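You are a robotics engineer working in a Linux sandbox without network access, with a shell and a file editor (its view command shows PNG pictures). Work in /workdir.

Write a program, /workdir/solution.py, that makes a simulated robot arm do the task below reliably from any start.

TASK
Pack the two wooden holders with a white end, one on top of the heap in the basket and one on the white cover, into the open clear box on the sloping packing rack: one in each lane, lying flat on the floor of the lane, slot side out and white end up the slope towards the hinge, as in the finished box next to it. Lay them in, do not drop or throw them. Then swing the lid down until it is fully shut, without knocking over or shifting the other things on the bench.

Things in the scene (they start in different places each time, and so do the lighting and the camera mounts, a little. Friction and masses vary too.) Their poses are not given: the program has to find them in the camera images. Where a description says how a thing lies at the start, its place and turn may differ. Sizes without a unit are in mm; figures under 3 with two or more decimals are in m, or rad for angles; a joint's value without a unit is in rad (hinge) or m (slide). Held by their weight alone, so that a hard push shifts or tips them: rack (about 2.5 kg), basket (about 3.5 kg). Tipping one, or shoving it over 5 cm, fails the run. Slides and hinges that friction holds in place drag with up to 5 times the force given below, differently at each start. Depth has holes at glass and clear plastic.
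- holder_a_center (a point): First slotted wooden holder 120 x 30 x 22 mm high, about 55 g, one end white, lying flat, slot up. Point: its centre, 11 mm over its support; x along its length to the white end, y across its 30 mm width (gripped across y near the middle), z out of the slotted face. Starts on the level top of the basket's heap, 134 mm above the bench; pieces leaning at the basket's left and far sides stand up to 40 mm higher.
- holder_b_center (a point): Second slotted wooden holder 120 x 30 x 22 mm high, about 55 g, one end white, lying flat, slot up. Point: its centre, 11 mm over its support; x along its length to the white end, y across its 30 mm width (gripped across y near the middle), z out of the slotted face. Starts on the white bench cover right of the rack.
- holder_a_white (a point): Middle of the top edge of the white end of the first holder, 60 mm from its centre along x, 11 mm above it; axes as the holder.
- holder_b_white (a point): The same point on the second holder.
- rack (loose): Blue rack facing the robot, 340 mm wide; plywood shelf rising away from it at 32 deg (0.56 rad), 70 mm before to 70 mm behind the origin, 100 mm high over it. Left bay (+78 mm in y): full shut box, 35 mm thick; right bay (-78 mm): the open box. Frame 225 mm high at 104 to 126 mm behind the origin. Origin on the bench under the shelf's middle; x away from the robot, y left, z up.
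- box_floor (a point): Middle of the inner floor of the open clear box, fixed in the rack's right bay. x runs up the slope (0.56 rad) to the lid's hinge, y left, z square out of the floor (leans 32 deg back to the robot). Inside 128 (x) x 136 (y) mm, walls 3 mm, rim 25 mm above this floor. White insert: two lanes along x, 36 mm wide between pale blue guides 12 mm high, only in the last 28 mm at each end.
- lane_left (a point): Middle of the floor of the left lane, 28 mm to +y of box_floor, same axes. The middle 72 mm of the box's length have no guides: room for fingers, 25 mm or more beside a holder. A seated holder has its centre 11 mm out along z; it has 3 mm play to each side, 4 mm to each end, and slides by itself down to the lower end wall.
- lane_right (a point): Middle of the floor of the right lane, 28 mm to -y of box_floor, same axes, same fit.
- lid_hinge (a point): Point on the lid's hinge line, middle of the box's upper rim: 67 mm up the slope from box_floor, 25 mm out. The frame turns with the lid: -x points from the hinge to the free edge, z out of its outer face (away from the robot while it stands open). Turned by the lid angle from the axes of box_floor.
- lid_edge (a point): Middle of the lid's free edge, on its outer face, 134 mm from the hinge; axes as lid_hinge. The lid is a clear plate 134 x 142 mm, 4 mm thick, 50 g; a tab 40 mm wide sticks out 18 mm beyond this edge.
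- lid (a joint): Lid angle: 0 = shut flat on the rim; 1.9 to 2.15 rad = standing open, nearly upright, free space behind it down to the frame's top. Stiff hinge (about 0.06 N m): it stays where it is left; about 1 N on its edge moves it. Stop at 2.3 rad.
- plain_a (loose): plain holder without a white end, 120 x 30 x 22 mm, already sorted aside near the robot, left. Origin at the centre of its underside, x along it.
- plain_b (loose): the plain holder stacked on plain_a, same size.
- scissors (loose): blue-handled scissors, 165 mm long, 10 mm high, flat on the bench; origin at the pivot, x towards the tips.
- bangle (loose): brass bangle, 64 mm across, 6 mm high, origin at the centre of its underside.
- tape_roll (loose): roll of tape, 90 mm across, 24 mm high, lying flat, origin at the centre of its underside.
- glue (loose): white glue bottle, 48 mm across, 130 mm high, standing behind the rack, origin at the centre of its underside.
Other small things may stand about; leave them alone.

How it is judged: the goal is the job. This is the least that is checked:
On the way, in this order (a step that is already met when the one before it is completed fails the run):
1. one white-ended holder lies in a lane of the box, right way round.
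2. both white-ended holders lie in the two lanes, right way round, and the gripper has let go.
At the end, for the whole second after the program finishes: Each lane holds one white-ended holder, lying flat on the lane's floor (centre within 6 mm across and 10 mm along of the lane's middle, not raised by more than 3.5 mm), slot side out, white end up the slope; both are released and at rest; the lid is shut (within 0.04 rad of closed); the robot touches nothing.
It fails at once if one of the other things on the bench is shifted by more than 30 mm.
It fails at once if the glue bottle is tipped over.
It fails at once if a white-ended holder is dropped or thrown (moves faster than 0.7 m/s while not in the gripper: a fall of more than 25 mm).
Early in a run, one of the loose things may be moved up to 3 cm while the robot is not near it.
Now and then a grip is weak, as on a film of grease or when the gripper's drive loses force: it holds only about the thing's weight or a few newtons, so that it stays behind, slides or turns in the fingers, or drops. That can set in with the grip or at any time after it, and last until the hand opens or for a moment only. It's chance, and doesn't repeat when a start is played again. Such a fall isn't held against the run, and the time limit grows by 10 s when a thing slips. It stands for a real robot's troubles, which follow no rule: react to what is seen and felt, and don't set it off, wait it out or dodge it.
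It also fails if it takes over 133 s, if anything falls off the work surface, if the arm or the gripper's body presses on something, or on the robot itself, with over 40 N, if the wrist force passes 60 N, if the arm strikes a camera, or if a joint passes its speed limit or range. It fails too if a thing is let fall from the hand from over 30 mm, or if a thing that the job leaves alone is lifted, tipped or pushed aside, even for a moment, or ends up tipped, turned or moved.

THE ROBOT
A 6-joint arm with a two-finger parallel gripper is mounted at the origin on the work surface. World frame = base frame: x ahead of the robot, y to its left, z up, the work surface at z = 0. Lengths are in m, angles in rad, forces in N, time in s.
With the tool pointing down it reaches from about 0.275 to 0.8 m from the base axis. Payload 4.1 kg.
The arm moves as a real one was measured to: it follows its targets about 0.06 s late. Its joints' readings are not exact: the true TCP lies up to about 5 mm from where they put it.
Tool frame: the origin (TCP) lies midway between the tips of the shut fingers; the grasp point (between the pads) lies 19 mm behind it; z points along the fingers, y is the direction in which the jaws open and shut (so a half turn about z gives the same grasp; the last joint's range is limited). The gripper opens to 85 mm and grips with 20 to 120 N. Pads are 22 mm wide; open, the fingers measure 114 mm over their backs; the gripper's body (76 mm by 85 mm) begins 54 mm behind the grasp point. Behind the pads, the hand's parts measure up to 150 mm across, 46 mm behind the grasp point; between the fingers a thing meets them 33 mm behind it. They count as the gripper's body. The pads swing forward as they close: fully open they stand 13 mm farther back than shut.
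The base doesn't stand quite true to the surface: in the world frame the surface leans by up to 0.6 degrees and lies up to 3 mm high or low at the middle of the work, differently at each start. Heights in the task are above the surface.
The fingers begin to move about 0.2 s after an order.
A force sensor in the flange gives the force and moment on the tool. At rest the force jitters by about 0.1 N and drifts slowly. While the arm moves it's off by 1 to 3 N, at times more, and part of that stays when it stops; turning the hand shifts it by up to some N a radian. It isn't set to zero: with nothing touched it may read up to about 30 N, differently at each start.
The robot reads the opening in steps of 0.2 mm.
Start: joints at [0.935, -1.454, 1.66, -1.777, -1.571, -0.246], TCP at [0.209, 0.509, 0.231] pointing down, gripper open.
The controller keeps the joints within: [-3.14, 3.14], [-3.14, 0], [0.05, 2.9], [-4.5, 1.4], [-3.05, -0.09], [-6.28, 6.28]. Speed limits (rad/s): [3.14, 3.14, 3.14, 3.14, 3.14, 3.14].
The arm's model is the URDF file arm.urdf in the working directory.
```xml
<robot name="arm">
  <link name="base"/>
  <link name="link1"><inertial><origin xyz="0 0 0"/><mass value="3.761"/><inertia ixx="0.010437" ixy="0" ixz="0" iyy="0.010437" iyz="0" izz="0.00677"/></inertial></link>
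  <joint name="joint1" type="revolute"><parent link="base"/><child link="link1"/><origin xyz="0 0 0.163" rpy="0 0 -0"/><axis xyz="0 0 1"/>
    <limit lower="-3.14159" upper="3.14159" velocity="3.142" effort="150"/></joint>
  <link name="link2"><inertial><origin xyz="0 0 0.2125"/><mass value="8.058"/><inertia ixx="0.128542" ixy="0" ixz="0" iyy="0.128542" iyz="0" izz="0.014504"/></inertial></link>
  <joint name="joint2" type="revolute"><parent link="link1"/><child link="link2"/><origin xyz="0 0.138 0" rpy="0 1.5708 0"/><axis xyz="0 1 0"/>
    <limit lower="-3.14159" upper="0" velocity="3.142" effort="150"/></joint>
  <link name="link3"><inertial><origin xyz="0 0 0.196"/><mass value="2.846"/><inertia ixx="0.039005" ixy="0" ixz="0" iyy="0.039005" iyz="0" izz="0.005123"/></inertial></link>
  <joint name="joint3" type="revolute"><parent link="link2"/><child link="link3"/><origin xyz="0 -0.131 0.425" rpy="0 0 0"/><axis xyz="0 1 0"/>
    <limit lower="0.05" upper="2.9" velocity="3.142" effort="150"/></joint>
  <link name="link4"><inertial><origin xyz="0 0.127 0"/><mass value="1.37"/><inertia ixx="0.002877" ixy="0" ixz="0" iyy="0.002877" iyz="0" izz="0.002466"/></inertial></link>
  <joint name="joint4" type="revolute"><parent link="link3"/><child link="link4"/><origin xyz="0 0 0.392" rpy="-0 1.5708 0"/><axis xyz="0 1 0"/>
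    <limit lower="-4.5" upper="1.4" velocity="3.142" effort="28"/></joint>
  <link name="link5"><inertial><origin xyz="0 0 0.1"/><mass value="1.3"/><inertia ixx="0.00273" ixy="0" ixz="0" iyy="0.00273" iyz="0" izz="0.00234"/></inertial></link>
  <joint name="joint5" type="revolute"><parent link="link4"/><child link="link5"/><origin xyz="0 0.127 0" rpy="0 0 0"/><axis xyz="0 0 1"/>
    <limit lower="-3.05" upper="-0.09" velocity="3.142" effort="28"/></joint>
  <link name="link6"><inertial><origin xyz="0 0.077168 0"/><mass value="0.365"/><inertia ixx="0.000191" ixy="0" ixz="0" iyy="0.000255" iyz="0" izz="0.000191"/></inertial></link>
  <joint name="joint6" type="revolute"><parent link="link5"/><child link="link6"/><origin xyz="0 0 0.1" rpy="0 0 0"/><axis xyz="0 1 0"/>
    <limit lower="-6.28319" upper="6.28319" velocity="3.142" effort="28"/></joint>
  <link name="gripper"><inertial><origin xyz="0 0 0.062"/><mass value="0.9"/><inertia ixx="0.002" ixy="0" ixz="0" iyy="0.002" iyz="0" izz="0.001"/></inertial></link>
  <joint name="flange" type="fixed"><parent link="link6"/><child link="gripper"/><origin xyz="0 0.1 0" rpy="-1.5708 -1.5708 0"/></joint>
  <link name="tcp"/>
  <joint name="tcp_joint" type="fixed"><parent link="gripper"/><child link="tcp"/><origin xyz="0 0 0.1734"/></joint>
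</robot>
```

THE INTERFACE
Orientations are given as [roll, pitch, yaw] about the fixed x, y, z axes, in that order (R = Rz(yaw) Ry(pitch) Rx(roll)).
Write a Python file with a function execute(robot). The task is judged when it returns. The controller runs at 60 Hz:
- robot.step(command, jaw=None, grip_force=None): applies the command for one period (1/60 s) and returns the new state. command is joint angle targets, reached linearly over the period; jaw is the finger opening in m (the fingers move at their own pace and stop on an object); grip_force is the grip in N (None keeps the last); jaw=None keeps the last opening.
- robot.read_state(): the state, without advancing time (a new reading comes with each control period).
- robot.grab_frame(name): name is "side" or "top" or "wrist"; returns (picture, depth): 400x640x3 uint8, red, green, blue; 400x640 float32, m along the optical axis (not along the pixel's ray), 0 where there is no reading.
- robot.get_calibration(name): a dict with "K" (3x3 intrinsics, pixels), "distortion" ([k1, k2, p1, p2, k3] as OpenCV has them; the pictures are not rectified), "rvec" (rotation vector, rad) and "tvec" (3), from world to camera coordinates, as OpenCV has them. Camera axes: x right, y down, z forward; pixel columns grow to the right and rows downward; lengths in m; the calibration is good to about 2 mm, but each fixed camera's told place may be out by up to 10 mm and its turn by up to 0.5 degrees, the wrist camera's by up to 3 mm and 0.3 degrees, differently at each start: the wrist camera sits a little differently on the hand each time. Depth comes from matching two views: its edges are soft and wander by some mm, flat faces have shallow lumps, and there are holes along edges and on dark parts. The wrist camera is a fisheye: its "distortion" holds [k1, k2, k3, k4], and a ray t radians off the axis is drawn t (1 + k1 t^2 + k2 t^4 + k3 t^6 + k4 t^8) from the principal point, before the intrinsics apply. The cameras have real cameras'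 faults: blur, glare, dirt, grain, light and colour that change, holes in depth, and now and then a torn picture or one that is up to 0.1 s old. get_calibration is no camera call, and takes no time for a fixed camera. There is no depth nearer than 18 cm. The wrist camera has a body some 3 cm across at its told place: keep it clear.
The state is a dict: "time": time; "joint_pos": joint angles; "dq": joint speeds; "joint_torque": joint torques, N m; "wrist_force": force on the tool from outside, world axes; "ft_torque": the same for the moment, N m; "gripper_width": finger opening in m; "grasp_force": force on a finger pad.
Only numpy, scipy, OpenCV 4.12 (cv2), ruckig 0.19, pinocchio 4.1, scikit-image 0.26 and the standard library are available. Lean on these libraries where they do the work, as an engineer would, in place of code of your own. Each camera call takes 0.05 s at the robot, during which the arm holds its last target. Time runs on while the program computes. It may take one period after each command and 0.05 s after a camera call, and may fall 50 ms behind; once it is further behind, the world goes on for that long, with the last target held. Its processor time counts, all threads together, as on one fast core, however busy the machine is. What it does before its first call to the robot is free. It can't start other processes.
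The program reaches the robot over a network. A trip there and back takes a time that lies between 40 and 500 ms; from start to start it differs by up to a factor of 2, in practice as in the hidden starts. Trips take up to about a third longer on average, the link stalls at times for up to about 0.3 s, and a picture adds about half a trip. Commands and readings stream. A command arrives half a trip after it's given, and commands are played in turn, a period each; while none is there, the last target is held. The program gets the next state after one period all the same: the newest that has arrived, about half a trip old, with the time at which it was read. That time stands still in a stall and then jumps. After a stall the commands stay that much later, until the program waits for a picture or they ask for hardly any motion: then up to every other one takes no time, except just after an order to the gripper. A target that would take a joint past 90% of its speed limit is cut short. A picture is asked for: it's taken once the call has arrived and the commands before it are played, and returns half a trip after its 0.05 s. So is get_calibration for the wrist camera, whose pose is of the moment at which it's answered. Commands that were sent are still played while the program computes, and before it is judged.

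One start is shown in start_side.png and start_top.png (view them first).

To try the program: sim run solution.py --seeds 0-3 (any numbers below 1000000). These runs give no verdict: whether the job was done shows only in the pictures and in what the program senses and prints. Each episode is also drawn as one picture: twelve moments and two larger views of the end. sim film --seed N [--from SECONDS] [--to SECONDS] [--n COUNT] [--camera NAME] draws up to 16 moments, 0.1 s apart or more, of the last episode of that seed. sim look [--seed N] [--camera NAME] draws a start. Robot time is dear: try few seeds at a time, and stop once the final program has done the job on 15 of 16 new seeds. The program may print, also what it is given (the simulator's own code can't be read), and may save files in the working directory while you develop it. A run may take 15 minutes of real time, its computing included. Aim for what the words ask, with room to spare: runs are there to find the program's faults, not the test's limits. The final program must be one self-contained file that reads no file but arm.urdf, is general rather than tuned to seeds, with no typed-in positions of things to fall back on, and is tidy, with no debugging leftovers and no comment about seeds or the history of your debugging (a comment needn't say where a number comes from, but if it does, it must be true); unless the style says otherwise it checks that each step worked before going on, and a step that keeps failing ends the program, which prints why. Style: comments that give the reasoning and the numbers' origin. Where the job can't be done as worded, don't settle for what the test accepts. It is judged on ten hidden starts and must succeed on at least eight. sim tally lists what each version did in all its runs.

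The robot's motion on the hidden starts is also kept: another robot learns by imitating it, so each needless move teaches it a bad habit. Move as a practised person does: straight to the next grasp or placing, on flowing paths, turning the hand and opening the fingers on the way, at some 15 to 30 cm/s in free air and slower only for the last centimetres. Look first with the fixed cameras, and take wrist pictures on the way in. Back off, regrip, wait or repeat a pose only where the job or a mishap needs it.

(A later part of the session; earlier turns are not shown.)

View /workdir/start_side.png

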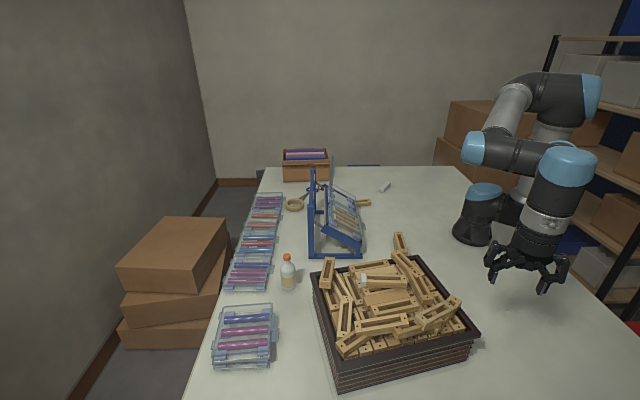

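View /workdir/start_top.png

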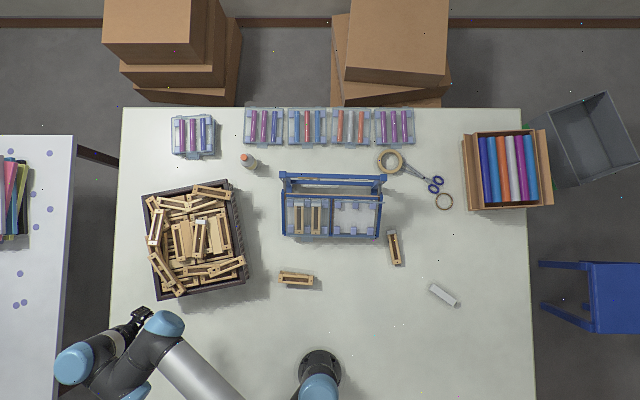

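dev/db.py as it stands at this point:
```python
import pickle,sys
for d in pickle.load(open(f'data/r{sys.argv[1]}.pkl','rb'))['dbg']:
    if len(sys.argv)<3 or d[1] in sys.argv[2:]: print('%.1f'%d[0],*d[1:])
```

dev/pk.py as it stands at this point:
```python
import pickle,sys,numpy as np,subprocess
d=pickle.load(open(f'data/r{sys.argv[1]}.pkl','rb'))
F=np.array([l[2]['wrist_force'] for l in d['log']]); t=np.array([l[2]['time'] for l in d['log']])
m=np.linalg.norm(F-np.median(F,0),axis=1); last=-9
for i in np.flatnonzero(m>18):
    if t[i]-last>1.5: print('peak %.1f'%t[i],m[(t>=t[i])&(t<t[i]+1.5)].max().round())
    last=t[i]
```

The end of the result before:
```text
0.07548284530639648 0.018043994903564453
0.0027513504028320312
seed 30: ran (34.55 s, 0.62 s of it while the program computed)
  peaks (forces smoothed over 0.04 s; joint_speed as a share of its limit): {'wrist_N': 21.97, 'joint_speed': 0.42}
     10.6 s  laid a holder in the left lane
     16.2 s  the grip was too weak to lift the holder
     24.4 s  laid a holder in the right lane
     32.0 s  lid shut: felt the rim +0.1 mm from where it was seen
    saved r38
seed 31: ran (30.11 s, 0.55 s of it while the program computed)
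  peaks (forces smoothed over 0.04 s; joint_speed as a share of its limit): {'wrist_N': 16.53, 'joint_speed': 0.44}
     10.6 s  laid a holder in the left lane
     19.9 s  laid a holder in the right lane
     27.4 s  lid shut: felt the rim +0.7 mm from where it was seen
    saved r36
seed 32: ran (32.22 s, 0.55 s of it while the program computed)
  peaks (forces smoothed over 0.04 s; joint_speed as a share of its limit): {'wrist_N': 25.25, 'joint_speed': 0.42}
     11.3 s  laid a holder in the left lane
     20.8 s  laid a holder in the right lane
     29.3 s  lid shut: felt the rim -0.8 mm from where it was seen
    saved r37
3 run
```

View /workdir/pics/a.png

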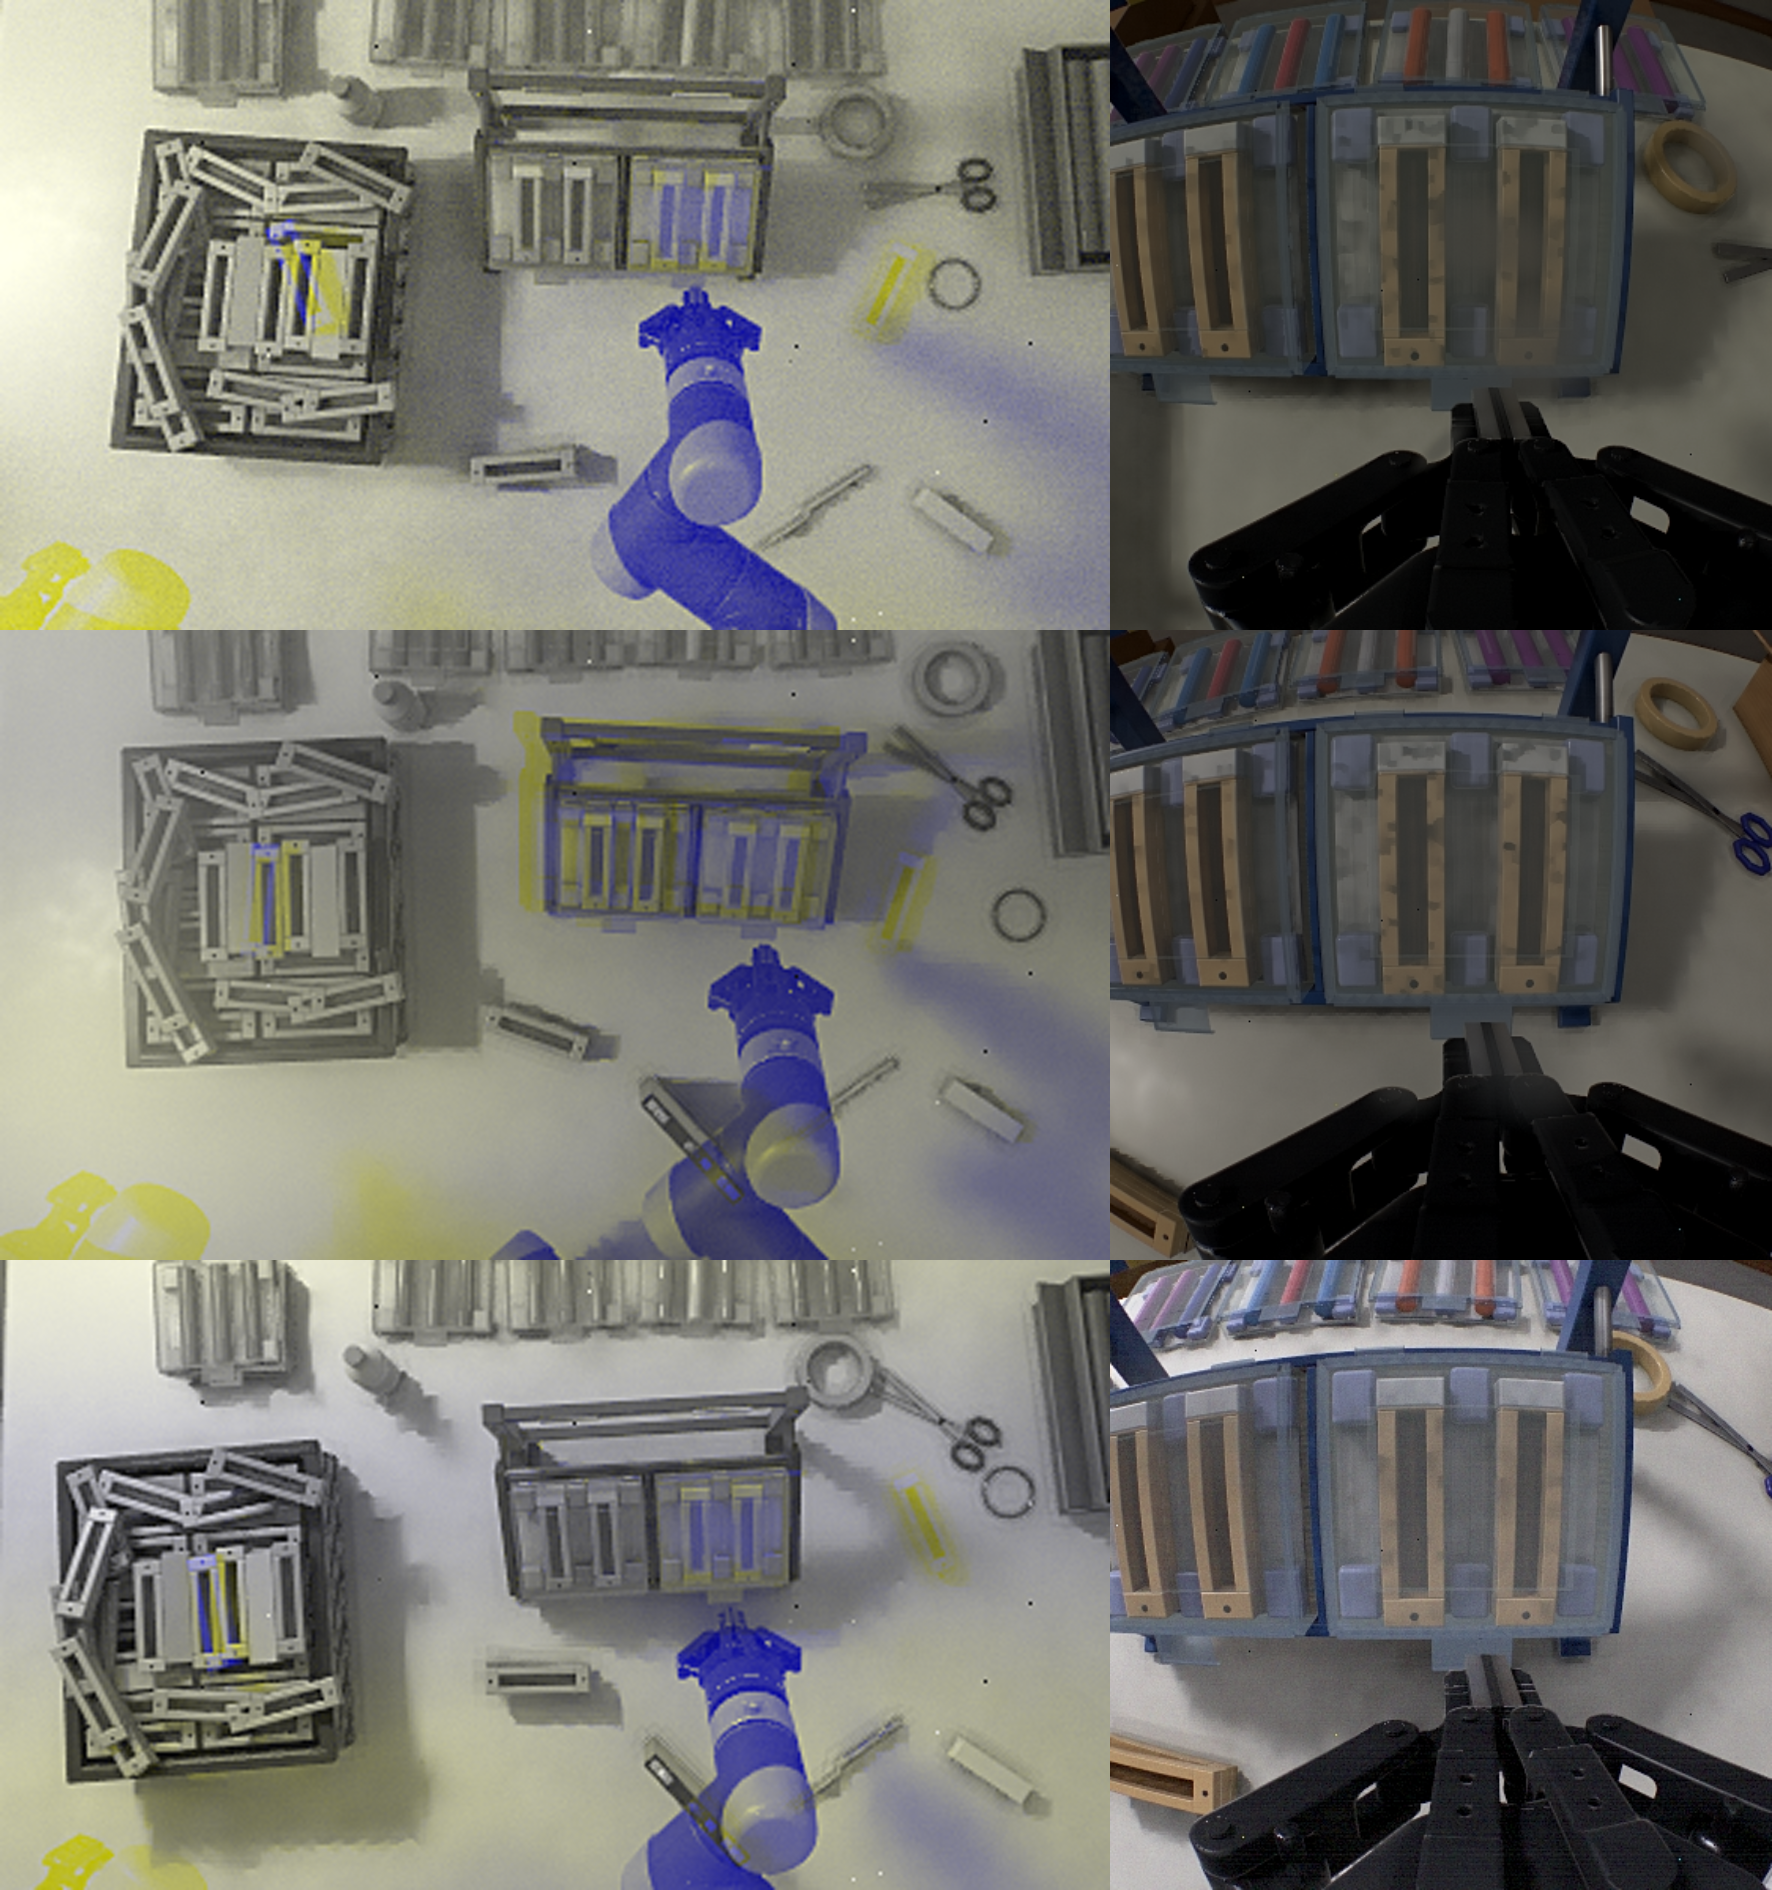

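```bash
cd /workdir; python3 dev/db.py 37 find_box; python3 dev/pk.py 37; python3 - <<'E'
exec(open('dev/rp.py').read())
d,V=load(37)
for k in (0,-2):
    v=V[k]; b=find_bench(v); print('top',round(v.t,1),fmt(find_rack(v,b,v.cloud[v.cloud[:,0]>.6])@BOX_IN_RACK))
E
python3 -c "import ast;ast.parse(open('solution.py').read())"; wc -l solution.py
```

```bash
cd /workdir; sed -n '130,/^class Job/p' solution.py | head -420
```

```bash
cd /workdir; sed -n '130,/^class Job/p' solution.py | tail -n +421
```

```text
8.8 find_box ([562.2, -172.8, 109.4, 0.0, -32.6, -4.4], [569.0, -123.5, 103.7, 0.5, -32.2, -5.2])
18.5 find_box ([562.1, -172.5, 109.2, 0.1, -32.4, -4.5], [562.2, -172.8, 109.4, 0.0, -32.6, -4.4])
22.6 find_box ([562.0, -172.5, 108.9, -0.1, -32.4, -4.4], [562.1, -172.5, 109.2, 0.1, -32.4, -4.5])
peak 5.4 20.0
peak 29.0 26.0
top 0.0 [569.0, -123.5, 106.7, 0.5, -32.2, -5.2]
top 29.3 [562.3, -152.5, 106.6, 0.4, -32.2, -5.0]
1355 solution.py
```

```text
        else:
            x, y = x / z, y / z
            r2 = x * x + y * y
            scale = np.polyval([k[4], k[1], k[0], 1], r2)
            x, y = (x * scale + 2 * k[2] * x * y + k[3] * (r2 + 2 * x * x),
                    y * scale + 2 * k[3] * x * y + k[2] * (r2 + 2 * y * y))
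        return np.stack([self.K[0, 0] * x + self.K[0, 2], self.K[1, 1] * y + self.K[1, 2]], -1)


LIGHT, YELLOW = 0, 1  # channels of View.features


class View:
    """One picture with its depth, placed in the world.

    Colours are reduced to brightness and to red minus blue: wood is positive in the latter,
    the rack and the guides negative, and the bench, the caps and shadows are near zero.
    """

    def __init__(self, camera, camera_pose, picture, depth):
        self.camera, self.depth = camera, depth
        self.place(camera_pose)
        rgb = picture.astype(np.float32)
        # Most of what is bright and nearly grey is the white bench: take the light's tint from it.
        some = rgb[::8, ::8].reshape(-1, 3)
        self.level = np.percentile(some[:, 1], 80)
        grey = some[(np.ptp(some, axis=1) < 0.2 * some[:, 1]) & (some[:, 1] > 0.6 * self.level)
                    & (some.max(1) < 250) & (some[:, 2] > 0)]
        tint = np.median(grey[:, 0] / grey[:, 2]) if len(grey) > 50 else 1.0
        self.features = cv2.transform(rgb, np.array([[1 / 3, 1 / 3, 1 / 3], [1, 0, -tint]]))

    def place(self, camera_pose):
        self.pose, self.from_world = camera_pose, inv(camera_pose)
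        self.cloud = self.points(self.depth)

    def points(self, depth):
        ranges = depth[::self.camera.stride, ::self.camera.stride].ravel()
        return apply(self.pose, self.camera.rays[ranges > 0] * ranges[ranges > 0, None])

    def pixels(self, points):
        return self.camera.project(apply(self.from_world, points))

    def sample(self, points, image=None, interpolation=cv2.INTER_LINEAR):
        """Features (or another image's values) at world points given as rows or as a 2-D array."""
        uv = self.pixels(points).astype(np.float32)
        values = cv2.remap(self.features if image is None else image, uv.reshape(len(uv), -1, 2), None,
                           interpolation)
        return values[:, 0] if uv.ndim == 2 else values

    def surface(self, points):
        """What the camera sees when it looks towards each point; NaN where there is no depth."""
        seen = self.sample(points, self.depth, cv2.INTER_NEAREST)
        scale = np.where(seen > 0, seen / apply(self.from_world, points)[:, 2], np.nan)
        return self.pose[:3, 3] + (points - self.pose[:3, 3]) * scale[:, None]

    def colours(self, points):
        """Features at many cloud points (more than cv2.remap takes in a column)."""
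        u, v = np.clip(np.round(self.pixels(points)).astype(int), 0, (639, 399)).T
        return self.features[v, u].T

    def near(self, T, radius):
        """The part of the cloud around a pose."""
        return self.cloud[within(self.cloud - T[:3, 3], radius, radius, radius)]


def match(view, T, template, cell, reach, yaws):
    """Slide and turn a template of the features in the xy plane of T: (best pose, correlation)."""
    xs, ys = ((np.arange(n + 2 * round(reach / cell)) - (n - 1) / 2 - round(reach / cell)) * cell
              for n in template.shape[:2])
    points = grid(xs, ys).reshape(len(xs), len(ys), 3)
    best = (T, -1.0)
    for yaw in yaws:
        turned = T @ pose(yaw=yaw)
        patch = view.sample(apply(turned, points))
        _, score, _, (col, row) = cv2.minMaxLoc(cv2.matchTemplate(patch, template, cv2.TM_CCOEFF_NORMED))
        if score > best[1]:
            best = (turned @ pose(row * cell - reach, col * cell - reach), score)
    return best


def edge(start, end, falling, channel):
    """Samples every 2 mm of a model edge: point, direction in which the feature falls, channel."""
    points = np.linspace(start, end, int(np.linalg.norm(np.subtract(end, start)) / 0.002) + 1)
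    return np.c_[points, np.tile([*falling, 0, channel], (len(points), 1))]


def fit_edges(view, T, edges, sigma, reaches):
    """Move T until the model's edges lie on those in the picture: (pose, share that do).

    sigma says how well T is known already in x, y, z, roll, pitch and yaw of its own frame.
    Each pass looks for the steepest fall within the next reach, in steps of 0.25 mm.
    """
    points, falling, channel = edges[:, :3], edges[:, 3:6], edges[:, 6].astype(int)
    rows, sigma, step = np.arange(len(edges)), np.asarray(sigma), 0.00025
    # Neighbouring samples share their errors (blur, rounded corners), so all of them
    # together are trusted like 10 independent ones that are good to half a pixel.
    weight = np.sqrt(10 / len(edges)) / 0.5
    move = np.zeros(6)
    for reach in reaches:
        now = T @ pose(*move * sigma)
        offsets = np.arange(-reach, reach + step / 2, step)
        lines = apply(now, points[:, None] + offsets[:, None] * falling[:, None])
        profiles = view.sample(lines)[rows, :, channel]
        fall = -ndimage.gaussian_filter1d(profiles, 2.0, axis=1, order=1, mode="nearest")
        peak = fall.argmax(1)
        found = (fall.max(1) > 0.003 * view.level) & (peak > 0) & (peak < len(offsets) - 1)
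        target = view.pixels(lines[rows, peak])
        along = np.cross(falling, [0, 0, 0.001])
        tangent = view.pixels(apply(now, points + along)) - view.pixels(apply(now, points))
        normal = tangent[:, ::-1] * (1, -1) / np.linalg.norm(tangent, axis=1, keepdims=True)

        def misses(m):
            return ((view.pixels(apply(T @ pose(*m * sigma), points)) - target) * normal).sum(1)

        def residuals(m):
            # arcsinh: samples more than a pixel off (shadows, things in front) count for little
            return np.r_[weight * np.arcsinh(2 * misses(m)[found]) / 2, m]

        move = optimize.least_squares(residuals, move, method="lm", xtol=1e-3, ftol=1e-3).x
    return T @ pose(*move * sigma), np.mean(found & (np.abs(misses(move)) < 1.2))


# ---------------------------------------------------------------- finding the rack and the box

def find_bench(view):
    """The bench's plane: the large flat thing near z = 0."""
    bench = fit_plane(np.eye(4), view.cloud[within(view.cloud, 0.8, 0.8, 0.04)][::5], (0.04, 0.012, 0.006))
    if bench is None:
        raise Failure("the camera does not show the bench")
    return bench


def bench_grid(bench):
    """Points on the bench all over the work area, 5 mm apart, as a 2-D array."""
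    xs, ys = (np.arange(corner, corner + size, 0.005) for corner, size in zip(*WORK_AREA))
    return apply(bench, grid(xs, ys)).reshape(len(xs), len(ys), 3)


def find_rack(view, bench, cloud):
    """Rack pose from its top bar, the one long blue thing 225 mm above the bench; or None."""
    local = apply(inv(bench), cloud)
    high = within(local - (0, 0, BAR_Z), 0.9, 0.9, 0.025)
    light, yellow = view.colours(cloud[high])
    blue = local[high][yellow < -0.06 * light, :2]
    if len(blue) < 30:
        return None
    dx, dy, x, y = cv2.fitLine(blue.astype(np.float32) * 1000, cv2.DIST_WELSCH, 0, 0.01, 0.01).ravel()
    line = pose(x / 1000, y / 1000, yaw=np.arctan(-dx / dy))  # the rack faces the robot
    local = apply(inv(line), np.c_[blue, np.zeros(len(blue))])
    along = local[within(local, 0.02, 0.25), 1]
    if len(along) < 30:
        return None
    ends = np.percentile(along, (1, 99))
    if not 0.27 < np.ptp(ends) < 0.37:  # 340 mm, less what the holes in the depth take
        return None
    return bench @ line @ pose(-BAR_X, ends.mean())


def guide_edges(view, box):
    """The guides' outlines against the white floor, as far as the camera has them in sight.

    A side that faces the camera ends at the floor; one that faces away ends at its top edge.
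    """
    eye = apply(inv(box), view.pose[:3, 3])
    sides = []
    for end in (-1, 1):
        near, far = end * (GUIDE_X[0] + 0.004), end * (GUIDE_X[1] - 0.008)
        for lo, hi in GUIDES_Y:
            sides.append(((end * GUIDE_X[0], lo + 0.004), (end * GUIDE_X[0], hi - 0.004), (-end, 0)))
            sides += [((near, y), (far, y), (0, out)) for y, out in ((lo, -1), (hi, 1)) if abs(y) < 0.05]
    edges = []
    for start, stop, out in sides:
        z = 0.0 if np.dot(eye[:2] - start, out) > 0 else GUIDE_H
        edges.append(edge((*start, z), (*stop, z), np.negative(out), YELLOW))
    edges = np.vstack(edges)
    edges[:, :3] += 0.0011 * edges[:, 3:6]  # rounded corners make the guides look smaller (measured)
    for distance in (0.005, 0.01):  # bare floor beside them, so no holder's edge is taken for theirs
        beside = edges[:, :3] * (1, 1, 0) - distance * edges[:, 3:6]
        edges = edges[apply(inv(box), view.surface(apply(box, beside)))[:, 2] < 0.005]
        if len(edges) < 30:
            return None
    return edges


def match_insert(box, cloud, reach, yaws):
    """Slide and turn the box in its floor's plane until the depth fits: (pose, share that fits).

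    Colour alone cannot tell one guide from the next; the outline of the floor can. Each point
    at the height of the floor, the guides or a seated holder votes for or against a placing.
    """
    cell = 0.002
    x, y, _ = np.abs(grid(*[np.arange(-0.079, 0.08, cell)] * 2)).T
    inside = (x < GUIDE_X[1]) & (y < GUIDES_Y[-1][1])
    guide = inside & (x > GUIDE_X[0]) & np.any([(lo < y) & (y < hi) for lo, hi in GUIDES_Y], axis=0)
    lane = inside & (np.abs(y - LANES[0]) < 0.018)
    # A slot's bottom is about as high as the guides.
    votes = np.c_[inside & ~guide, guide | lane & (np.abs(y - LANES[0]) < SLOT_W + 0.003), lane]
    template = np.where(votes, 1, -1).reshape(80, 80, 3).astype(np.float32)
    template[..., 1] += guide.reshape(80, 80)
    half = 0.08 + reach
    best = (-np.inf, box, 0.0)
    for yaw in yaws:
        turned = box @ pose(yaw=yaw)
        local = apply(inv(turned), cloud)
        seen = np.zeros((round(2 * half / cell),) * 2 + (3,), np.float32)
        for layer, z in enumerate((0.0, GUIDE_H, 2 * HALF_H)):
            i, j = ((local[within(local - (0, 0, z), half, half, 0.003), :2] + half) / cell).astype(int).T
            seen[i, j, layer] = 1
        _, score, _, (col, row) = cv2.minMaxLoc(cv2.matchTemplate(seen, template, cv2.TM_CCORR))
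        if score > best[0]:
            share = (seen[row:row + 80, col:col + 80] * (template > 0)).sum() / max(seen.sum(), 1)
            best = (score, turned @ pose(row * cell - reach, col * cell - reach), share)
    return best[1:]


def find_box(view, guess):
    """Pose of the box's floor from a wrist view, or None.

    The guess may be 50 mm out (20 from the top camera, 30 if the rack has been moved).
    The depth gives the floor's plane and rough place, the guides' edges the exact place.
    """
    cloud = view.near(guess, 0.16)
    box = guess
    for reach, yaws in ((0.06, np.linspace(-0.16, 0.16, 9)), (0.01, np.linspace(-0.04, 0.04, 5))):
        local = apply(inv(box), cloud)
        inside = within(local, 0.06, 0.065, 0.045)
        # The floor is the lowest large flat patch; holders and guides stand on it.
        counts, levels = np.histogram(local[inside, 2], np.arange(-0.045, 0.046, 0.003))
        counts = np.convolve(counts, (1, 1), "valid")
        lowest = np.argmax(counts > 0.35 * counts.max())
        level = levels[lowest + np.argmax(counts[lowest:lowest + 3]) + 1]
        box = fit_plane(box @ pose(z=level), cloud[inside], (0.004, 0.003, 0.002))
        if box is None or box[:3, 2] @ guess[:3, 2] < np.cos(0.1):
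            return None
        box, share = match_insert(box, cloud, reach, yaws)
    edges = guide_edges(view, box)
    if share < 0.6 or edges is None:  # the right place scores about 0.8 (measured)
        return None
    box, share = fit_edges(view, box, edges, (0.005, 0.005, 1e-5, 1e-5, 1e-5, 0.05), (0.005, 0.002))
    return box if share > 0.6 else None


# ---------------------------------------------------------------- finding holders

class HeightMap:
    """Highest point over each square cell of a level window."""

    def __init__(self, corner, size, cell):
        self.corner, self.cell = np.asarray(corner, float), cell
        self.z = np.full(np.round(np.divide(size, cell)).astype(int), -np.inf, np.float32)

    def index(self, points):
        ij = np.floor((points[..., :2] - self.corner) / self.cell).astype(int)
        return ij, ((ij >= 0) & (ij < self.z.shape)).all(-1)

    def add(self, points):
        ij, inside = self.index(points)
        np.maximum.at(self.z, tuple(ij[inside].T), points[inside, 2].astype(np.float32))
        return self

    def at(self, points):
        ij, inside = self.index(points)
        ij = np.where(inside[..., None], ij, 0)
        return np.where(inside, self.z[ij[..., 0], ij[..., 1]], -np.inf)


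def holder_template(cell):
    """The slotted face in both features, in units of the wood's brightness (measured)."""
    x, y, _ = grid(np.arange(-HALF_L + cell / 2, HALF_L, cell),
                   np.arange(-HALF_W + cell / 2, HALF_W, cell)).reshape(round(2 * HALF_L / cell), -1, 3).T
    template = np.full((*x.T.shape, 2), (1.0, 0.5), np.float32)
    template[((np.abs(x) < SLOT_L) & (np.abs(y) < SLOT_W)).T] = (0.35, 0.25)
    template[x.T > CAP_X] = (1.1, 0.0)
    return cv2.GaussianBlur(template, (0, 0), 0.7)


TOP_FACE = pose(z=HALF_H)
RAILS = grid(np.linspace(-0.05, 0.05, 26), (-0.012, -0.010, 0.010, 0.012))
CAP = grid((0.051, 0.053, 0.055), np.linspace(-0.008, 0.008, 5))


def whiteness(view, face, rails=RAILS):
    """1 if the +x end of the face is white and its rails are wood; 0 if that end is wood too."""
    (cap, cap_yellow), (rail, rail_yellow) = (np.median(view.sample(apply(face, p)), axis=0) for p in (CAP, rails))
    wood = rail_yellow / (rail + 1)
    if wood < 0.03 or cap < 0.7 * rail:
        return 0.0
    return float(np.clip(1 - cap_yellow / cap / wood, 0, 1))


def measure_holder(view, guess):
    """Holder pose from a guess within about 10 mm and 0.1 rad: (pose, confidence from 0 to 1).

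    Only the wrist camera is near enough for its depth to tell the height and tilt of a face.
    """
    face = guess @ TOP_FACE
    passes = ((0.002, 0.012, np.linspace(-0.1, 0.1, 5)), (0.001, 0.004, np.linspace(-0.04, 0.04, 5)))
    for cell, reach, yaws in passes if view.camera.fisheye else passes[:1]:
        if view.camera.fisheye:
            face = fit_plane(face, view.surface(apply(face, RAILS)), (0.035, 0.008, 0.003))
            if face is None:
                return guess, 0.0
        face, score = match(view, face, holder_template(cell), cell, reach, yaws)
    return face @ inv(TOP_FACE), score * min(1.0, whiteness(view, face) / 0.7)


def spot_slots(view, corner, size):
    """Level poses of the slot-like things in a window, those with the whitest +x end first.

    The picture is draped over the depth and seen from above, so that holders have their true
    size at any height. Slots are found first and their ends judged afterwards: searched as
    one pattern, a plain holder with white bench beyond it would pass for a white-ended one.
    """
    cell = 0.0025
    relief = HeightMap(corner, size, 2 * cell).add(view.cloud[view.cloud[:, 2] > -0.05]).z
    known = np.isfinite(relief)
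    if not known.any():
        return []
    nearest = ndimage.distance_transform_edt(~known, return_distances=False, return_indices=True)
    relief = cv2.morphologyEx(relief[tuple(nearest)], cv2.MORPH_CLOSE, np.ones((5, 5)))  # bridges the slots
    relief = cv2.resize(cv2.blur(relief, (3, 3)), None, fx=2, fy=2)
    points = grid(*(c + (np.arange(n) + 0.5) * cell for c, n in zip(corner, relief.shape)))
    points[:, 2] = relief.ravel()
    features = cv2.GaussianBlur(view.sample(points.reshape(*relief.shape, 3)), (0, 0), 0.7)
    light = np.log(features[..., LIGHT] + 10)
    yellow = features[..., YELLOW] / (features[..., LIGHT] + 10)

    # Candidate centres: dark furrows in wood that have depth (those under a clear lid have none).
    centres = ((cv2.morphologyEx(light, cv2.MORPH_BLACKHAT, np.ones((9, 9))) > 0.06)
               & (cv2.blur(yellow, (9, 9)) > 0.04)
               & (cv2.resize(cv2.blur(known.astype(np.float32), (5, 5)), None, fx=2, fy=2) > 0.5))
    margin = int(HALF_L / cell) + 2
    rows, cols = np.nonzero(centres[margin:-margin, margin:-margin])
    if not len(rows):
        return []
    flat = (rows + margin) * relief.shape[1] + cols + margin

    def probe(image, at, yaw, xs, ys):
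        offsets = np.round(apply(pose(yaw=yaw), grid(xs, ys))[:, :2] / cell).astype(int)
        return image.ravel()[(offsets @ (relief.shape[1], 1))[:, None] + at]

    # A slot is darker than both rails all along, and ends in brighter wood. The probes leave
    # room for a holder that is foreshortened by lying on the rack's slope.
    along, across, ends = np.linspace(-0.035, 0.035, 7), (-0.005, 0.0, 0.005), np.array([0.048, 0.052])
    yaws = np.arange(0, np.pi, np.pi / 30)
    scores = []
    for yaw in yaws:
        slot = probe(light, flat, yaw, along, 0.0)
        rails = np.minimum(*(probe(light, flat, yaw, along, y) for y in (-0.011, 0.011))) - slot
        blocks = (np.minimum(*(probe(light, flat, yaw, s * ends, across).mean(0) for s in (-1, 1)))
                  - np.maximum(slot[0], slot[-1]))
        scores.append(np.minimum(rails.mean(0) - rails.std(0) / 2, 1.5 * blocks) + 0.3 * blocks)
    best, best_yaw = np.max(scores, 0), yaws[np.argmax(scores, 0)]

    slots = []
    while best.max() > 0.04 and len(slots) < 60:
        i = best.argmax()
        at, yaw = flat[i:i + 1], best_yaw[i]
        ahead, behind = (probe(yellow, at, yaw, s * (ends + 0.003), across).mean() for s in (1, -1))
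        white = min(1.0, abs(ahead - behind) / max(ahead, behind, 0.04))
        x, y, z = points[at[0]]
        slots.append((best[i] * (0.2 + white), pose(x, y, z - HALF_H, yaw=yaw + np.pi * (ahead > behind))))
        best[np.hypot(rows - rows[i], cols - cols[i]) < 0.02 / cell] = 0
    return [T for _, T in sorted(slots, key=lambda s: -s[0])]


SURE = 0.78  # white-ended holders score over 0.8, other things seldom over 0.7 (measured)


def best_holder(view, slots):
    """(pose, confidence) of the first slot that is surely a white-ended holder, else of the best."""
    best = (None, 0.0)
    for guess in slots[:10]:
        best = max(best, measure_holder(view, guess), key=lambda found: found[1])
        if best[1] > SURE:
            break
    return best


def fit_face(face, cloud):
    """Centre a face on the cloud's points in its plane; None unless they have a holder's outline."""
    for half_x, half_y in ((0.075, 0.02), (0.07, 0.021), (0.068, 0.02)):
        face = fit_plane(face, cloud[within(apply(inv(face), cloud), half_x, half_y)], (0.004, 0.002))
        if face is None:
            return None
        local = apply(inv(face), cloud)
        x, y = local[within(local, half_x, half_y, 0.0025), :2].T
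        slope = np.polyfit(x, y, 1)[0]
        low, high = np.percentile([x, y - slope * x], (1, 99), axis=1)
        face = face @ pose(*(low + high) / 2, yaw=np.arctan(slope))
    length, width = high - low  # without the soft edges, both come out a few mm short
    return face if 0.1 < length < 0.125 and 0.012 < width < 0.034 else None


def holders_by_cap(view, where, reach):
    """Yields (pose, slot up?) of holders lying any way up in a wrist view, z out of the top face.

    A cap is a white patch that lies level with wood next to it. From there the holder is the
    direction in which a strip of wood runs on with nothing as high on either flank.
    """
    steps = cv2.morphologyEx(cv2.medianBlur(view.depth, 3), cv2.MORPH_GRADIENT, np.ones((3, 3)))
    cloud = view.points(np.where(steps < 0.005, view.depth, 0))  # without the smeared edges
    cloud = cloud[within(cloud - where[:3, 3], reach, reach) & (cloud[:, 2] > 0.008)]  # above the bench
    light, yellow = view.colours(cloud)
    wood, white = yellow > 0.12 * light, np.abs(yellow) < 0.08 * light
    if wood.sum() < 100:
        return
    distance, nearest = cKDTree(cloud[wood]).query(cloud[white])
    caps = cloud[white][(distance < 0.012) & (light[white] > 0.8 * light[wood][nearest])]
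    for _ in range(6):
        if len(caps) < 10:
            return
        patch = caps[max(cKDTree(caps).query_ball_point(caps[::3], 0.014), key=len)]
        cap = pose(*np.median(patch[patch[:, 2] >= np.median(patch[:, 2])], axis=0))
        caps = caps[np.linalg.norm(caps - cap[:3, 3], axis=1) > 0.025]
        close = np.flatnonzero(np.linalg.norm(cloud - cap[:3, 3], axis=1) < 0.135)
        some = close[::len(close) // 1500 + 1]
        points, wooden = cloud[some], wood[some]

        def support(face):
```

```text
            x, y, z = np.abs(apply(inv(face), points)).T
            strip, flanks = (y < 0.014) & (z < 0.004) & wooden, (y > 0.02) & (y < 0.03) & (z < 0.007)
            return (strip & (x < 0.05)).sum() - (flanks & (x < 0.05)).sum()

        face = max((cap @ pose(pitch=pitch, yaw=yaw) @ pose(-0.053)
                    for yaw in np.arange(-np.pi, np.pi, 0.1) for pitch in np.linspace(-0.64, 0.64, 17)), key=support)
        face = fit_face(face, cloud[close])
        if face is None:
            continue
        along = np.linspace(-0.035, 0.035, 15)
        ends, middle = (apply(inv(face), view.surface(apply(face, p)))[:, 2]
                        for p in (np.vstack([CAP, -CAP]) * (1, 0.7, 1), grid(along, 0.0)))
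        slot_up, closed = np.mean(middle < -0.004) > 0.7, np.mean(np.abs(middle) < 0.003) > 0.7
        rails = RAILS if slot_up else grid(along, 0.0)
        if (slot_up or closed) and np.mean(np.abs(ends) < 0.003) > 0.75 and whiteness(view, face, rails) > 0.6:
            yield face @ inv(TOP_FACE), slot_up


def new_wood(before, now, bench):
    """Where the most wood lies on the bench that did not lie there before; or None."""
    points = bench_grid(bench)
    was, wood = (f[..., YELLOW] > 0.15 * f[..., LIGHT] for f in (before.sample(points), now.sample(points)))
    labels, count = ndimage.label(ndimage.binary_opening(wood & ~ndimage.binary_dilation(was, iterations=2)))
    if not count:
        return None
    return pose(*points[labels == np.bincount(labels.ravel())[1:].argmax() + 1].mean(0))


def is_seated(view, box, lane):
    """A holder lies flat in the lane, white end up. The bounds are a little inside the task's."""
    holder, confidence = measure_holder(view, box @ seat(lane))
    off = np.abs(coordinates(inv(box @ seat(lane)) @ holder))
    return bool(confidence > 0.65 and (off < (0.008, 0.005, 0.0025, 0.12, 0.04, 0.08)).all())


def is_clear(view, box, lane):
    """Nothing lies in the lane or across it, as far as it can be seen."""
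    local = apply(inv(box @ pose(0, LANES[lane], 0.035)), view.cloud)
    return within(local, 0.056, 0.012, 0.026).sum() < 100  # smeared edges give tens, a holder hundreds


def held_edges():
    """The edges of a held holder that the wrist camera sees between and ahead of the fingers.

    The camera sits to the holder's left, so it sees the slot's right wall, and of the slot's
    long edges only the left is sharp. The cap's outline is lost against the white floor.
    """
    def top(x0, y0, x1, y1, falling, channel):
        return edge((x0, y0, HALF_H), (x1, y1, HALF_H), falling, channel)

    return np.vstack([top(-0.012, HALF_W, 0.043, HALF_W, (0, 1), YELLOW),
                      top(-0.012, -HALF_W, 0.043, -HALF_W, (0, -1), YELLOW),
                      top(-0.020, SLOT_W, 0.043, SLOT_W, (0, -1), LIGHT),
                      top(CAP_X, -0.013, CAP_X, 0.013, (1, 0), YELLOW),
                      top(SLOT_L, -0.004, SLOT_L, 0.006, (-1, 0), LIGHT)])


def held_pose(view, hand, expected):
    """The held holder's pose in the hand's frame, or None if the picture shows it elsewhere.

    The pads centre and square the holder, so what is seen in y is the camera mount's error.
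    Height and pitch show only in perspective, more coarsely than the depth gave them before
    the grip: they are freed only if the holder has clearly moved in the fingers.
    """
    edges = held_edges()
    firm, firm_share = fit_edges(view, hand @ expected, edges, (0.004, 0.003, 0.001, 0.005, 0.01, 0.01),
                                 (0.005, 0.002))
    # A weak grip lets it slide along and down the pads and turn between them.
    template = holder_template(0.002)[30:]  # the half ahead of the fingers
    front = pose(HALF_L / 2, 0, HALF_H)
    tries = [match(view, hand @ expected @ pose(z=z, pitch=pitch) @ front, template, 0.002, 0.02, [0.0])
             for z in (0.0, -0.006) for pitch in np.linspace(-0.5, 0.5, 9)]
    start = max(tries, key=lambda t: t[1])[0] @ inv(front)
    free, free_share = fit_edges(view, start, edges, (0.006, 0.003, 0.008, 0.005, 0.2, 0.01),
                                 (0.005, 0.003, 0.002))
    moved = inv(firm) @ free
    if firm_share > 0.65 and (free_share < firm_share + 0.05 or abs(moved[2, 3]) < 0.002 and abs(moved[2, 0]) < 0.07):
        return inv(hand) @ firm
    return inv(hand) @ free if free_share > 0.65 else None


# ---------------------------------------------------------------- the arm

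DT = 1 / 60
JOINT_LOW = np.array([-3.14, -3.14, 0.05, -4.5, -3.05, -6.28])
JOINT_HIGH = np.array([3.14, 0.0, 2.9, 1.4, -0.09, 6.28])
# All hand poses are the TCP's with z turned to point back up the fingers. A hand that grips a
# holder then has the holder's axes, with the wrist camera over the white end.
FLIP = pose(roll=np.pi)
GRIP_FORCE = 20.0   # N, the least there is: ample for 55 g, and a jammed holder slips the soonest
OPEN = 0.050        # jaw opening for a grasp: 10 mm to spare on each side of a holder
NARROW = 0.038      # in a lane: the fingers' backs stay 4 mm or more off the wall and the neighbour
TRAVEL = 0.28       # m/s in free air
TURN_ARM = 0.2      # a turn of 1 rad counts as this much path, which keeps turns under 1.4 rad/s


class Path:
    """A polyline through waypoints (rows of coordinates), its corners rounded by a Gaussian."""

    def __init__(self, waypoints, rounding):
        waypoints = np.asarray(waypoints)
        steps = np.linalg.norm(np.diff(waypoints, axis=0) * np.repeat((1, TURN_ARM), 3), axis=1)
        knots = np.r_[0, np.cumsum(steps + 1e-9)]
        self.length = knots[-1]
        self.s = np.linspace(0, self.length, int(self.length / max(rounding / 8, 0.0005)) + 2)
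        rows = np.stack([np.interp(self.s, knots, column) for column in waypoints.T], 1)
        sigma = min(rounding, self.length / 4) / self.s[1]
        pad = int(4 * sigma) + 2  # mirrored through the end points, which therefore stay put
        rows = np.pad(rows, ((pad, pad), (0, 0)), "reflect", reflect_type="odd")
        self.rows = ndimage.gaussian_filter1d(rows, sigma, axis=0)[pad:-pad]

    def at(self, s):
        return pose(*(np.interp(s, self.s, column) for column in self.rows.T))


def schedule(length, speed, finish):
    """Distance along a path at each period. finish = (distance, speed) of a slower last stretch."""
    sections = [(length, speed, 0.0)]
    if finish and finish[0] < length - 0.005:
        sections = [(length - finish[0], speed, finish[1]), (length, finish[1], 0.0)]
    elif finish:
        sections = [(length, finish[1], 0.0)]
    limits, trajectory = ruckig.InputParameter(1), ruckig.Trajectory(1)
    limits.max_acceleration, limits.max_jerk = [0.8], [6.0]
    distances, t = [], DT
    for end, top, last in sections:
        limits.target_position, limits.target_velocity, limits.max_velocity = [end], [last], [top]
        ruckig.Ruckig(1).calculate(limits, trajectory)
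        while t < trajectory.duration:
            distances.append(trajectory.at_time(t)[0][0])
            t += DT
        t -= trajectory.duration
        limits.current_position, limits.current_velocity = [end], [last]
    return distances + [length]


class Arm:
    """Streams hand paths to the robot and takes pictures."""

    def __init__(self, robot):
        self.model = pin.buildModelFromUrdf("arm.urdf")
        self.data, self.tcp = self.model.createData(), self.model.getFrameId("tcp")
        self.robot = robot
        self.state = robot.read_state()
        self.forces = deque([self.state["wrist_force"]], maxlen=5)
        self.q = np.array(self.state["joint_pos"], float)
        self.hand = self.forward(self.q)  # the last pose commanded
        self.cameras = {"wrist": Camera(robot.get_calibration("wrist"), 2)}
        self.mount = inv(self.hand) @ self.cameras["wrist"].pose

    def forward(self, q):
        pin.framesForwardKinematics(self.model, self.data, np.asarray(q, float))
        return self.data.oMf[self.tcp].homogeneous @ FLIP

    def inverse(self, hand, q):
        """Joint angles near q for a hand pose, by damped Newton steps; None if out of reach."""
        goal = pin.SE3(hand @ FLIP)
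        for _ in range(40):
            pin.framesForwardKinematics(self.model, self.data, q)
            error = pin.log6(self.data.oMf[self.tcp].actInv(goal)).vector
            if np.abs(error).max() < 1e-6:
                return q if ((JOINT_LOW + 0.03 < q) & (q < JOINT_HIGH - 0.03)).all() else None
            J = pin.computeFrameJacobian(self.model, self.data, q, self.tcp)
            change = np.linalg.solve(J.T @ J + 1e-6 * np.eye(6), J.T @ error)
            q = q + change * min(1.0, 0.3 / np.abs(change).max())
        return None

    def felt_pose(self):
        """Where the hand was when the newest reading was taken, about a round trip ago."""
        return self.forward(self.state["joint_pos"])

    def step(self, hand=None, jaw=None):
        if hand is not None:
            q = self.inverse(hand, self.q)
            if q is None or np.abs(q - self.q).max() > 2.7 * DT:  # the joints' limit is 3.14 rad/s
                raise Failure("the path leaves the arm's reach")
            self.q, self.hand = q, hand
        self.state = self.robot.step(self.q, jaw, None if jaw is None else GRIP_FORCE)
        self.forces.append(self.state["wrist_force"])

    def wait(self, seconds, until=lambda: False, jaw=None):
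        """Hold still until a condition comes true; says whether it did in time."""
        for _ in range(round(seconds / DT)):
            self.step(jaw=jaw)
            if until():
                return True
        return False

    def caught_up(self):
        """The readings, which arrive late, show the arm at rest at its last target."""
        return (np.abs(self.state["joint_pos"] - self.q).max() < 0.0015
                and np.abs(self.state["dq"]).max() < 0.008)

    def move(self, waypoints, speed=TRAVEL, rounding=0.03, finish=None, jaw=None, jaw_at=0.0, stop=None):
        """One flowing motion through hand poses; False if stop() cut it short.

        The jaw order goes out jaw_at along the path (from its end, if negative).
        """
        path = Path([coordinates(T) for T in (self.hand, *waypoints)], rounding)
        last = 0.0
        for s in schedule(path.length, speed, finish):
            self.step(path.at(s), jaw if s >= (jaw_at + path.length if jaw_at < 0 else jaw_at) else None)
            if stop and stop():
                for v in np.arange((s - last) / DT, 0, -2.0 * DT)[1:]:  # brake at 2 m/s^2
                    s += v * DT
                    self.step(path.at(s))
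                return False
            last = s
        return True

    def look(self, name):
        if name not in self.cameras:
            self.cameras[name] = Camera(self.robot.get_calibration(name), 1)
        camera = self.cameras[name]
        if name == "wrist":
            self.wait(0.15)  # the arm lags 0.06 s, and a picture may be 0.1 s old
        picture, depth = self.robot.grab_frame(name)
        self.state = self.robot.read_state()
        self.forces.extend([self.state["wrist_force"]] * self.forces.maxlen)
        if name == "wrist":
            return View(camera, self.hand @ self.mount, picture, depth)
        # A fixed camera can put the bench 2 cm high or low, though it lies within 3 mm of z = 0.
        view = View(camera, camera.pose, picture, depth)
        middle = np.add(WORK_AREA[0], np.divide(WORK_AREA[1], 2))
        view.place(pose(z=-apply(find_bench(view), (*middle, 0))[2]) @ camera.pose)
        return view

    def has_room(self, hand, obstacles):
        """The pose is in reach, and the hand and the wrist's joints (about 60 mm in radius) are free."""
        q = self.inverse(hand, self.q)
        if q is None or q[2] > 2.55:  # at about 2.8 rad of elbow the wrist meets the upper arm (measured)
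            return False
        joints = np.array([self.data.oMi[n].translation for n in (4, 5, 6)] + [apply(hand, (0, 0, 0.19))])
        undersides = joints[:, None] + grid((-0.04, 0, 0.04), (-0.04, 0, 0.04), -0.065)
        points = np.vstack([apply(hand, HAND_POINTS[HAND_POINTS[:, 2] > 0]), *undersides])
        return (np.maximum(obstacles.at(points), 0) + 0.01 < points[:, 2]).all()

    def cloud_without_arm(self, view):
        """A fixed camera's cloud with the arm, and the soft depth round it, left out."""
        hand = self.forward(self.q)
        joints = np.array([joint.translation for joint in self.data.oMi] + [hand[:3, 3]])
        links = np.linspace(joints[:-1], joints[1:], 8).reshape(-1, 3)
        depth = view.depth.copy()
        for pixel, distance in zip(view.pixels(links), apply(view.from_world, links)[:, 2]):
            radius = 0.09 * view.camera.K[0, 0] / distance  # the hand's half width and a margin
            cv2.circle(depth, tuple(np.clip(pixel, -5000, 5000).astype(int).tolist()), int(radius), 0, -1)
        return view.points(depth)


class Touch:
    """Stop condition: the wrist force has changed by more than a limit. Notes where it began.

    Only changes count, since the sensor isn't zeroed; motion alone puts it off by up to 3 N.
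    """

    def __init__(self, arm, limit):
        self.arm, self.limit, self.where = arm, limit, None
        self.rest = np.median(arm.forces, axis=0)

    def __call__(self):
        if self.where is None and np.linalg.norm(np.median(self.arm.forces, axis=0) - self.rest) > self.limit:
            self.where = self.arm.felt_pose()
        return self.where is not None


# ---------------------------------------------------------------- free space

# Points on the underside of the hand (fingertips, linkage, body, camera; sizes from the task),
# and of a holder in it.
HAND_POINTS = np.vstack([grid((-0.011, 0.011), (-0.04, 0, 0.04), 0.0),
                         grid((-0.02, 0.02), (-0.075, 0.075), 0.055),
                         grid((-0.04, 0.04), (-0.04, 0.04), 0.07),
                         grid((0.07, 0.09), (0.0, 0.035), 0.12)])
HELD_POINTS = grid(np.linspace(-HALF_L, HALF_L, 5), (-HALF_W, HALF_W), -0.01)


def clear_plastic(box):
    """Points on what the depth cannot see: both boxes, and the lid at any angle it may start at."""
    def span(lo, hi):
        return np.linspace(lo, hi, int((hi - lo) / 0.004) + 1)

    up = span(0, RIM)
    walls = [grid((-0.065, 0.065), span(-0.07, 0.07), up), grid(span(-0.065, 0.065), (-0.069, 0.069), up)]
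    full_box = grid(span(-0.07, 0.07), span(0.085, 0.23), 0.03)
    plate = grid(span(-LID_REACH, 0), span(-0.071, 0.071))
    lid = [apply(HINGE @ pose(pitch=angle), plate) for angle in (1.9, 2.025, 2.15)]
    return apply(box, np.vstack([*walls, full_box, *lid]))


def obstacle_map(points):
    """Heights of everything in reach, widened by the 20 mm that the top camera may be out."""
    obstacles = HeightMap((-0.2, -0.9), (1.2, 1.8), 0.01).add(points)
    obstacles.z = ndimage.maximum_filter(obstacles.z, 5)
    return obstacles


def plan_route(start, goal, obstacles, loaded, leave):
    """Waypoints that back out along the fingers by at least `leave` and swing over to the goal.

    Of a family of arches, raised or pulled towards the robot, it takes the shortest that keeps
    25 mm over the obstacles. Lack of room is a cost and not a veto, as none has it at the ends.
    """
    body = np.vstack([HAND_POINTS, HELD_POINTS]) if loaded else HAND_POINTS
    first, last = coordinates(start), coordinates(goal)

    def cost(rows):
        path = Path([first, *rows], 0.03)
        samples = path.rows[::3]
        turns = Rotation.from_euler("xyz", samples[:, 3:]).as_matrix()
        points = samples[:, None, :3] + body @ turns.transpose(0, 2, 1)
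        lack = np.maximum(obstacles.at(points) + 0.025 - points[..., 2], 0).max(1)
        return path.length + 150 * lack.sum() * 3 * path.s[1]

    routes = []
    for back in (leave, leave + 0.04, leave + 0.09):
        out = coordinates(start @ pose(z=back))
        routes.append([out, last])
        routes += [[out, out + share * (last - out) + (-pull, 0, rise, 0, 0, 0), last]
                   for share in (0.3, 0.7) for pull in (0, 0.05, 0.1) for rise in (0, 0.04, 0.09, 0.18)
                   if pull or rise]
    return [pose(*row) for row in min(routes, key=cost)]


def collisions(hand, opening, cloud):
    """How many points of the cloud lie in the hand or in its way straight down (sizes: task)."""
    p = apply(inv(hand), cloud)
    z = p[:, 2]
    fingers = within(p, 0.014, opening / 2 + 0.016) & (z > 0)
    linkage = within(p, 0.024, 0.075) & (z > 0.05)
    body = within(p, 0.043, 0.048) & (z > 0.066)
    camera = within(p - (0.071, 0.017, 0), 0.019, 0.019) & (z > 0.123)
    return (fingers | linkage | body | camera).sum()


def choose_grasp(holder, cloud):
    """(hand pose, opening) that grips the holder across its middle and keeps clear of the cloud.

    The first choice puts the fingertips 4 mm over the support, with 10 mm to spare each side.
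    Neighbours may call for a narrower, shifted or shallower grip; a holder that has fallen
    into a corner also for a turned or leaning hand, from which it must be gripped again.
    """
    # Leave out the holder itself, with the 7 mm by which the depth smears its edges (measured).
    cloud = cloud[~within(apply(inv(holder), cloud), HALF_L + 0.007, HALF_W + 0.007, 0.025)]
    x, y, z, roll, pitch, yaw = coordinates(holder)
    if abs(roll) < 0.07:  # as much as the depth can be wrong across so narrow a face
        holder = pose(x, y, z, 0, pitch, yaw)
    heights, openings = (0.004, 0.009, 0.013), (OPEN, NARROW)
    plain = product([0], [0], heights, (0, -0.01, 0.01), openings)
    awkward = product((0, -0.5, 0.5), (0, np.pi), heights, (0, -0.02, 0.02, -0.035, 0.035), openings)
    tried = []
    for lean, turn, height, shift, opening in chain(plain, awkward):
        hand = holder @ pose(shift, 0, height - HALF_H + 0.011 * abs(np.sin(lean)), pitch=lean, yaw=turn)
        tried.append((collisions(hand, opening, cloud), hand, opening))
        if tried[-1][0] <= 6:  # a few stray depth readings
            break
    hits, hand, opening = min(tried, key=lambda t: t[0])
    if hits > 40:
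        raise Failure("there is no room for the fingers beside the holder")
    return hand, opening


def bare_spots(view, bench, obstacles, taken):
    """Points in easy reach with bare bench all round: half a holder and the top camera's error."""
    points = bench_grid(bench)
    light, yellow = (cv2.medianBlur(f, 3) for f in cv2.split(view.sample(points)))
    # Flat things such as the scissors show only by their colour.
    bare = ((np.abs(obstacles.at(points) - points[..., 2]) < 0.02) & (np.abs(yellow) < 0.12 * light)
            & (cv2.morphologyEx(light, cv2.MORPH_BLACKHAT, np.ones((7, 7))) < 0.15 * light))
    for T in taken:
        bare &= np.linalg.norm(points - T[:3, 3], axis=-1) > HALF_L
    roomy = ndimage.distance_transform_edt(np.pad(bare, 1), 0.005)[1:-1, 1:-1] > HALF_L + 0.025
    roomy &= np.abs(np.hypot(points[..., 0], points[..., 1]) - 0.5) < 0.15
    return points[::6, ::6][roomy[::6, ::6]]


# ---------------------------------------------------------------- the job

# Hand poses for the wrist pictures: the target shows ahead of the fingers, more than the 18 cm
# that depth needs from the camera, and there is room for the top camera's error.
HOLDER_LOOK = pose(-0.04, 0.005, 0.095)
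LANE_LOOK = pose(-0.035, 0, 0.075)
BOX_LOOK = pose(-0.03, 0, 0.105)
BACK_OUT = 0.07  # straight part of a retreat, before its corner is rounded
MAX_MISHAPS = 7


class Mishap(Exception):
    """A step went wrong; a holder may be lying loose near the pose `where`."""

    def __init__(self, why, where):
        super().__init__(why)
        self.where = where


class Job:
```

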